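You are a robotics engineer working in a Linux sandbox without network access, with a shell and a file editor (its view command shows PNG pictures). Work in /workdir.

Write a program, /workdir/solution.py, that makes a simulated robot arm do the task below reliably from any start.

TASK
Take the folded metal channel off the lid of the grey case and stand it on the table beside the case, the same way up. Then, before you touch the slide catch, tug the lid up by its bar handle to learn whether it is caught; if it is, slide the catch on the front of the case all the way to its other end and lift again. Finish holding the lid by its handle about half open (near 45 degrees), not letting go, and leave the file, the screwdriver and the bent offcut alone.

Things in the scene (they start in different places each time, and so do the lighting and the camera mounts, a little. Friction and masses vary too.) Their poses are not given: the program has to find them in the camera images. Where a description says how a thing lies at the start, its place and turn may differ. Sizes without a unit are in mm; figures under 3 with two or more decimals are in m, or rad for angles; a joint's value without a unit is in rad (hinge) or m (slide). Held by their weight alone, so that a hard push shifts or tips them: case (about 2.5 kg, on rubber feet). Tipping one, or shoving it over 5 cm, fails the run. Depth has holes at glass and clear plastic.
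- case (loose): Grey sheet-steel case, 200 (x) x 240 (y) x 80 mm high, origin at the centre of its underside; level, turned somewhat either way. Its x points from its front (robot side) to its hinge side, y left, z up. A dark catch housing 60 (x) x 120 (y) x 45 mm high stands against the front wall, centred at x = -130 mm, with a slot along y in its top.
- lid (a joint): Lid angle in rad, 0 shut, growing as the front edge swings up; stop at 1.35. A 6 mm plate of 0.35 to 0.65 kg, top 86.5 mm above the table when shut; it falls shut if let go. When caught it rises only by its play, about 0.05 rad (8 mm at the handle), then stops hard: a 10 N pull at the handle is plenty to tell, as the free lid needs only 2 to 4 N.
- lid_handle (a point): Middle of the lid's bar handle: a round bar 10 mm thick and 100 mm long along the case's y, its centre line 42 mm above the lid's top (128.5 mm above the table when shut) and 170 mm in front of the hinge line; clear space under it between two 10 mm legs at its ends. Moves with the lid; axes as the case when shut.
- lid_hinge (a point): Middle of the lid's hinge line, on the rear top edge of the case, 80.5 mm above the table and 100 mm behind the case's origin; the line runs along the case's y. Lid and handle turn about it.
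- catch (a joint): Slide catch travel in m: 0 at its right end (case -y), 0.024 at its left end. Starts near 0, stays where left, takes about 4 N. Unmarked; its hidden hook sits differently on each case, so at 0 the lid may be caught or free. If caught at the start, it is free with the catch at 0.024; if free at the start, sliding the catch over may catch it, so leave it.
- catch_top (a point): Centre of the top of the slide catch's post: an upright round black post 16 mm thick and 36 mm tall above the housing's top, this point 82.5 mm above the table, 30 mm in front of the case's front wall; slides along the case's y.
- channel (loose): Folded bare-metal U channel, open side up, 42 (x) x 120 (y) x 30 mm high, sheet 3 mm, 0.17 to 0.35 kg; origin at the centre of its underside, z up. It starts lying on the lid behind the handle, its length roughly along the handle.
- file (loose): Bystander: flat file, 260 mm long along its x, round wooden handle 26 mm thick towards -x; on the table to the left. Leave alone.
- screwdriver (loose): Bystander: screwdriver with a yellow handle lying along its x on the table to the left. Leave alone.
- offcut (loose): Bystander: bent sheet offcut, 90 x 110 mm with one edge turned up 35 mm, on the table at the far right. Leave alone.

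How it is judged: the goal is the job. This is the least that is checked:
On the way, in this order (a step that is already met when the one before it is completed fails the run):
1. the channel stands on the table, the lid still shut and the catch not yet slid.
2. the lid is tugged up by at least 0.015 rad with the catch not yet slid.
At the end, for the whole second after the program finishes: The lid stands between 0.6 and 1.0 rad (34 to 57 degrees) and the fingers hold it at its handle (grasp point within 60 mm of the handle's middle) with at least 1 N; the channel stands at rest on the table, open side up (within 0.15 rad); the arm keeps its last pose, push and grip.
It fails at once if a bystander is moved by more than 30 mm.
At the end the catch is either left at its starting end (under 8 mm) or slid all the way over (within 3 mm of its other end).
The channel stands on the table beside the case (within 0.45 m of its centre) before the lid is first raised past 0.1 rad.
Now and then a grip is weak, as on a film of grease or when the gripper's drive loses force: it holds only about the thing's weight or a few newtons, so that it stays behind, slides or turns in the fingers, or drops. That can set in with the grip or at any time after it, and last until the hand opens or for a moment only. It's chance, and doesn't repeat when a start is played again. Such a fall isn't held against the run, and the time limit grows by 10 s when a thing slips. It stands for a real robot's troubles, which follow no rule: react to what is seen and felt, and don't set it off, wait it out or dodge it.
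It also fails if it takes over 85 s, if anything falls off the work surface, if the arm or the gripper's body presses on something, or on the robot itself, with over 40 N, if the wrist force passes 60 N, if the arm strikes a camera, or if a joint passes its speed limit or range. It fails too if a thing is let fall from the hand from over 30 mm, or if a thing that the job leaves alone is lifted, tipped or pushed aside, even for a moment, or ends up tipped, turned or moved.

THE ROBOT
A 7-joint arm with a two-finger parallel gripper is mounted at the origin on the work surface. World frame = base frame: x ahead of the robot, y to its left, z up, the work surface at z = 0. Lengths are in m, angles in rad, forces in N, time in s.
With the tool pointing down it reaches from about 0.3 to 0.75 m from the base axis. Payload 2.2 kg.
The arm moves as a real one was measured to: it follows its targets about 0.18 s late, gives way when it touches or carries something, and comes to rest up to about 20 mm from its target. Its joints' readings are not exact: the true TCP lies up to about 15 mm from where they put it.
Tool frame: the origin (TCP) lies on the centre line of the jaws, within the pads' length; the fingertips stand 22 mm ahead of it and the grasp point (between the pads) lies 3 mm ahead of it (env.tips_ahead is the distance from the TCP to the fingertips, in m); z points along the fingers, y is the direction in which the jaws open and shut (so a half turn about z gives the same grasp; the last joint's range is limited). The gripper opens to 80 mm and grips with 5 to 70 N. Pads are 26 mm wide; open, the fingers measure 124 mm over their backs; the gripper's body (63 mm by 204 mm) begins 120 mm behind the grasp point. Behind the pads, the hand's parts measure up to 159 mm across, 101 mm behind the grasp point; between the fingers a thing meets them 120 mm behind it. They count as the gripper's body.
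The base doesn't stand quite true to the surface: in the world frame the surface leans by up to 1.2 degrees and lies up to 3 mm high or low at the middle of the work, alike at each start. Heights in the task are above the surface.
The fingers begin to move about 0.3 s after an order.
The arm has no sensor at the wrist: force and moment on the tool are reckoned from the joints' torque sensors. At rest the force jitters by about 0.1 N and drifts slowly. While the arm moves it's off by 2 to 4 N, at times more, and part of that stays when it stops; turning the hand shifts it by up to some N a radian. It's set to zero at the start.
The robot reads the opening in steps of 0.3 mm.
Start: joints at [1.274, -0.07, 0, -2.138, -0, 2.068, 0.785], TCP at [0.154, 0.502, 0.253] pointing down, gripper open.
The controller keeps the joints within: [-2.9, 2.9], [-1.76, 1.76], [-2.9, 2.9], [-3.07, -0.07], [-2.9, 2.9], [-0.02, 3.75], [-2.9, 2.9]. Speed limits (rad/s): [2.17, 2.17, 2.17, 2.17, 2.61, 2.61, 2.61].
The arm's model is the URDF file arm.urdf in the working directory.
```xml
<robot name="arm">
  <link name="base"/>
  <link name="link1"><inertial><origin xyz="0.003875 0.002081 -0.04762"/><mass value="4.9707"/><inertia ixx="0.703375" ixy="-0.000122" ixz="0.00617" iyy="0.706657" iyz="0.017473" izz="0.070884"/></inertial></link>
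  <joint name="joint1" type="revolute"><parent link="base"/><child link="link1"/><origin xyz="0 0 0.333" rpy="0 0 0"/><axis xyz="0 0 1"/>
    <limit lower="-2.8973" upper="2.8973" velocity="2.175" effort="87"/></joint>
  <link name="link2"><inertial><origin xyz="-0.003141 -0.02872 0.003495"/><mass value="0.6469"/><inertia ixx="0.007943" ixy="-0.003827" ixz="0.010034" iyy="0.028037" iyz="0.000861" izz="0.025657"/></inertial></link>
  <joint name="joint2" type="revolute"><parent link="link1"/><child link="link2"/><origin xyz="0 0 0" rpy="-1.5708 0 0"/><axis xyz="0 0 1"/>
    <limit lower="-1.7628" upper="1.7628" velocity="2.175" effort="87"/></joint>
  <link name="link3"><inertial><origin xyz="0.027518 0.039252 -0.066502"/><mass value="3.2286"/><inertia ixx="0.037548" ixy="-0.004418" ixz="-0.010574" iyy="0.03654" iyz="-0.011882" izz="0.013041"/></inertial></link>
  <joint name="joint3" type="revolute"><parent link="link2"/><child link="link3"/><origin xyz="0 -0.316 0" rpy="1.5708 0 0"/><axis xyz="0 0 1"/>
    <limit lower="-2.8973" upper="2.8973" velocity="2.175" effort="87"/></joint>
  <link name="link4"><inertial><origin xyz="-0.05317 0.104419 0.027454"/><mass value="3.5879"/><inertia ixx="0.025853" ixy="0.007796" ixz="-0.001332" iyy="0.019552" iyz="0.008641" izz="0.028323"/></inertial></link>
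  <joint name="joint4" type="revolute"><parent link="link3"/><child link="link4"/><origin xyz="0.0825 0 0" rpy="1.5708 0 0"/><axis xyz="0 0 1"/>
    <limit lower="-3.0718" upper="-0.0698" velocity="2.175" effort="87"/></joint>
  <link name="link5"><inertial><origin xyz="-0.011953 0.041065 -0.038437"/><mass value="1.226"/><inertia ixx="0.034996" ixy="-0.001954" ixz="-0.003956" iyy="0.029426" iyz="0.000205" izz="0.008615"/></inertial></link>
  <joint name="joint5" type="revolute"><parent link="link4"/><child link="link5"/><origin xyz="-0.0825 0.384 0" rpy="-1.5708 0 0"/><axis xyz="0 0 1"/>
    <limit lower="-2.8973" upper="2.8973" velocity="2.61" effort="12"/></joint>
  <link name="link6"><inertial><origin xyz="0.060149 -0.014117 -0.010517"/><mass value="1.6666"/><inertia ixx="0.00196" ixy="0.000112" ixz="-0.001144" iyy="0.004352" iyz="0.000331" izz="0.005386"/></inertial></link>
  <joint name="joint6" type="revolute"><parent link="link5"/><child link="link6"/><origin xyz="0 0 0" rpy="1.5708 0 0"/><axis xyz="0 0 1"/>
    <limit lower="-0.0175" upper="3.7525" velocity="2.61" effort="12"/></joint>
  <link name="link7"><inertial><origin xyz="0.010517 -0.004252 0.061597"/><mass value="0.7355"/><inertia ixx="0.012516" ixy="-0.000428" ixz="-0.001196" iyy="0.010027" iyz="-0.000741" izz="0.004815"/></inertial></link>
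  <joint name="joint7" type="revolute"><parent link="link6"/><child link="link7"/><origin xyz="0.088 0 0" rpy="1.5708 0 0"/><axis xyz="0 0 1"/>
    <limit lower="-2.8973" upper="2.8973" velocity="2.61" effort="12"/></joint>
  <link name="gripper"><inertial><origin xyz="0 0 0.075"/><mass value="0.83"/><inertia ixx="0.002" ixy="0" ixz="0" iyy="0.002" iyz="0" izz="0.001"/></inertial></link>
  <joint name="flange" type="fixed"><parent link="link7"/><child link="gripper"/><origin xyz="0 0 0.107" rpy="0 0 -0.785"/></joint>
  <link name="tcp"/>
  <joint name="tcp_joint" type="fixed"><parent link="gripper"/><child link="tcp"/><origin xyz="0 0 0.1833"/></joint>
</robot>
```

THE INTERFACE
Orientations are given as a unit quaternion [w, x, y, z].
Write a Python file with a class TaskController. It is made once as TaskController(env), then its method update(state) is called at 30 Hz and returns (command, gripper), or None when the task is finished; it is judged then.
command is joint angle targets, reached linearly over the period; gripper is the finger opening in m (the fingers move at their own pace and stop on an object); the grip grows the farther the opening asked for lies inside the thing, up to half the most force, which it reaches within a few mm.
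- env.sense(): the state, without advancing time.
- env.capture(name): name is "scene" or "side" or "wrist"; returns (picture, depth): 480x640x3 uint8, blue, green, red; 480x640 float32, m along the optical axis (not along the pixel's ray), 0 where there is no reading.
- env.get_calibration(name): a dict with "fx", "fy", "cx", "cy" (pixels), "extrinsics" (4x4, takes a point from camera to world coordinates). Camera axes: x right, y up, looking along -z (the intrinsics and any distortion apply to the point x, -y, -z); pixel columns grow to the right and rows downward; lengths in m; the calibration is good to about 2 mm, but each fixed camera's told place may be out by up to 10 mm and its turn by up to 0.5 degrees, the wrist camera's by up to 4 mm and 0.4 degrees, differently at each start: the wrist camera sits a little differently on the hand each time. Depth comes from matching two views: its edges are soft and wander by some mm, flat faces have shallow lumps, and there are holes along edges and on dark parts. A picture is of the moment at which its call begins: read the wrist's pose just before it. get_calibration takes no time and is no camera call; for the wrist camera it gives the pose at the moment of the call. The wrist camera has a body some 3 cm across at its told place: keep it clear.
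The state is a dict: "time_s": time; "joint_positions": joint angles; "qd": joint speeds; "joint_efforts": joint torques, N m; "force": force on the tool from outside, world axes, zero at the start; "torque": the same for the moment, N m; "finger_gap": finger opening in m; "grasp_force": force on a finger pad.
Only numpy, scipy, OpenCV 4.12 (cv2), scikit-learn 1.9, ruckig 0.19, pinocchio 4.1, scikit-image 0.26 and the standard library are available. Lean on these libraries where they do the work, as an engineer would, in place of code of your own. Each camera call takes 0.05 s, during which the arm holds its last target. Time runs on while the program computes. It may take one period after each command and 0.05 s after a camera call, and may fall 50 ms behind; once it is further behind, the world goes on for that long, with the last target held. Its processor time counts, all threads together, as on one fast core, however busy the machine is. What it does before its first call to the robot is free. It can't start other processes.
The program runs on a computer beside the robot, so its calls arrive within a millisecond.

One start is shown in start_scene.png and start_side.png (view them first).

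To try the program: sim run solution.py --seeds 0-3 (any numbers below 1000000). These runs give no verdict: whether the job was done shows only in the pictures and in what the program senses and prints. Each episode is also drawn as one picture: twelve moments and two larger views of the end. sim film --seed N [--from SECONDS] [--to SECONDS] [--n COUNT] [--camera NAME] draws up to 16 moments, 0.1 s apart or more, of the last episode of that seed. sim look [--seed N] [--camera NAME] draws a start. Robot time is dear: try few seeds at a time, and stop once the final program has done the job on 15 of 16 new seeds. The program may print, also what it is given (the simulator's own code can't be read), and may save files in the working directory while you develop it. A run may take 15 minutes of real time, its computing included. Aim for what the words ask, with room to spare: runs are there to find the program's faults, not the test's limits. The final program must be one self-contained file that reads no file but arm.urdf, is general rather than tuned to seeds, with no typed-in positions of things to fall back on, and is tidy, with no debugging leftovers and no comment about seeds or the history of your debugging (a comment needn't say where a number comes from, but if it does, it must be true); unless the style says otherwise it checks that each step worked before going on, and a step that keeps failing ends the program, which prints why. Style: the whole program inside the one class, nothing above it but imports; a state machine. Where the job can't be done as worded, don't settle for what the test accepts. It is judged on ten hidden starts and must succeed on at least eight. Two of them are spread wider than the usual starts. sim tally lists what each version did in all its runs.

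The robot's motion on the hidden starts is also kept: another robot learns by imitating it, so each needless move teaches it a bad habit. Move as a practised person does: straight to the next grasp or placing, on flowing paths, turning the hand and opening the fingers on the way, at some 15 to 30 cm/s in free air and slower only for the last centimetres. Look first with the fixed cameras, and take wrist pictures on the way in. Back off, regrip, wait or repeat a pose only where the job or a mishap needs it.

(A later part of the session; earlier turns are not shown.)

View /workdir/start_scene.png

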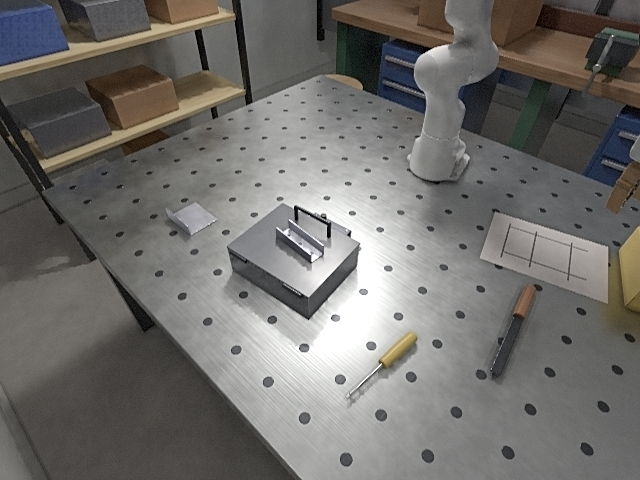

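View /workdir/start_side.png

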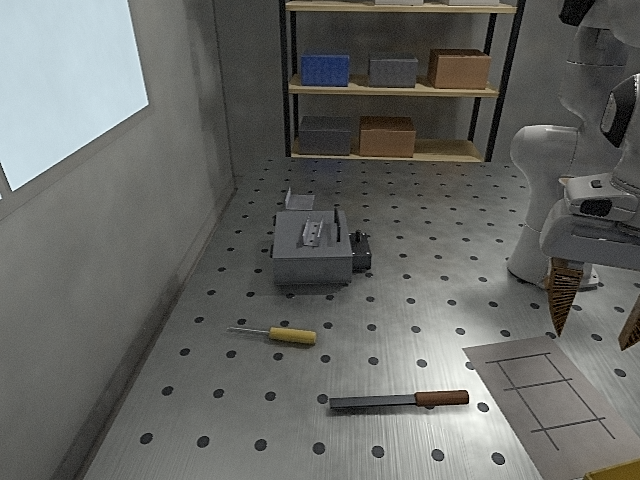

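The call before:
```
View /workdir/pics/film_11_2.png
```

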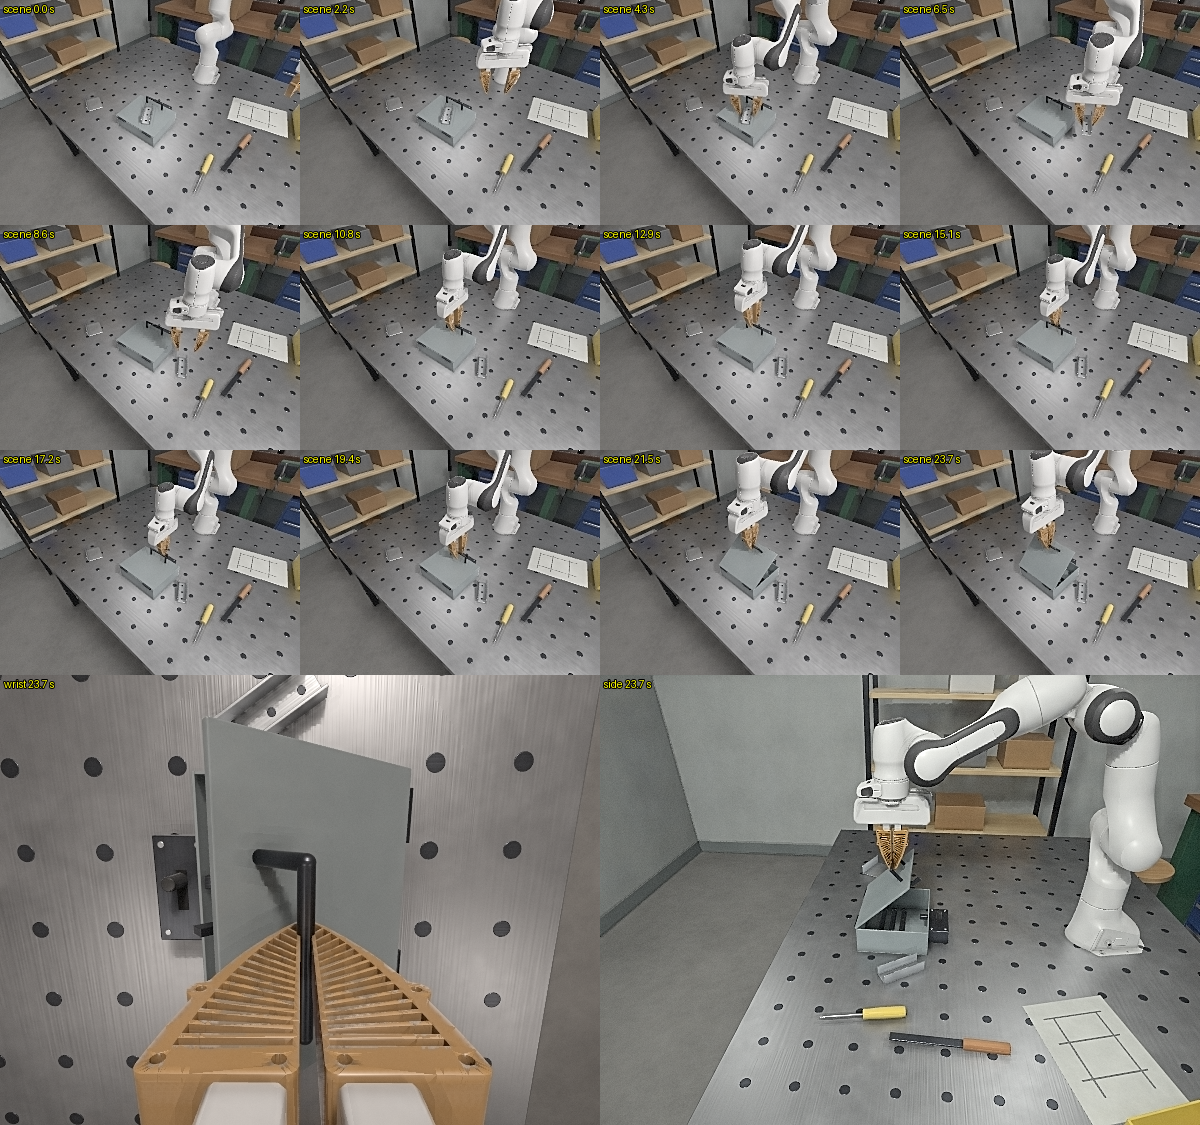

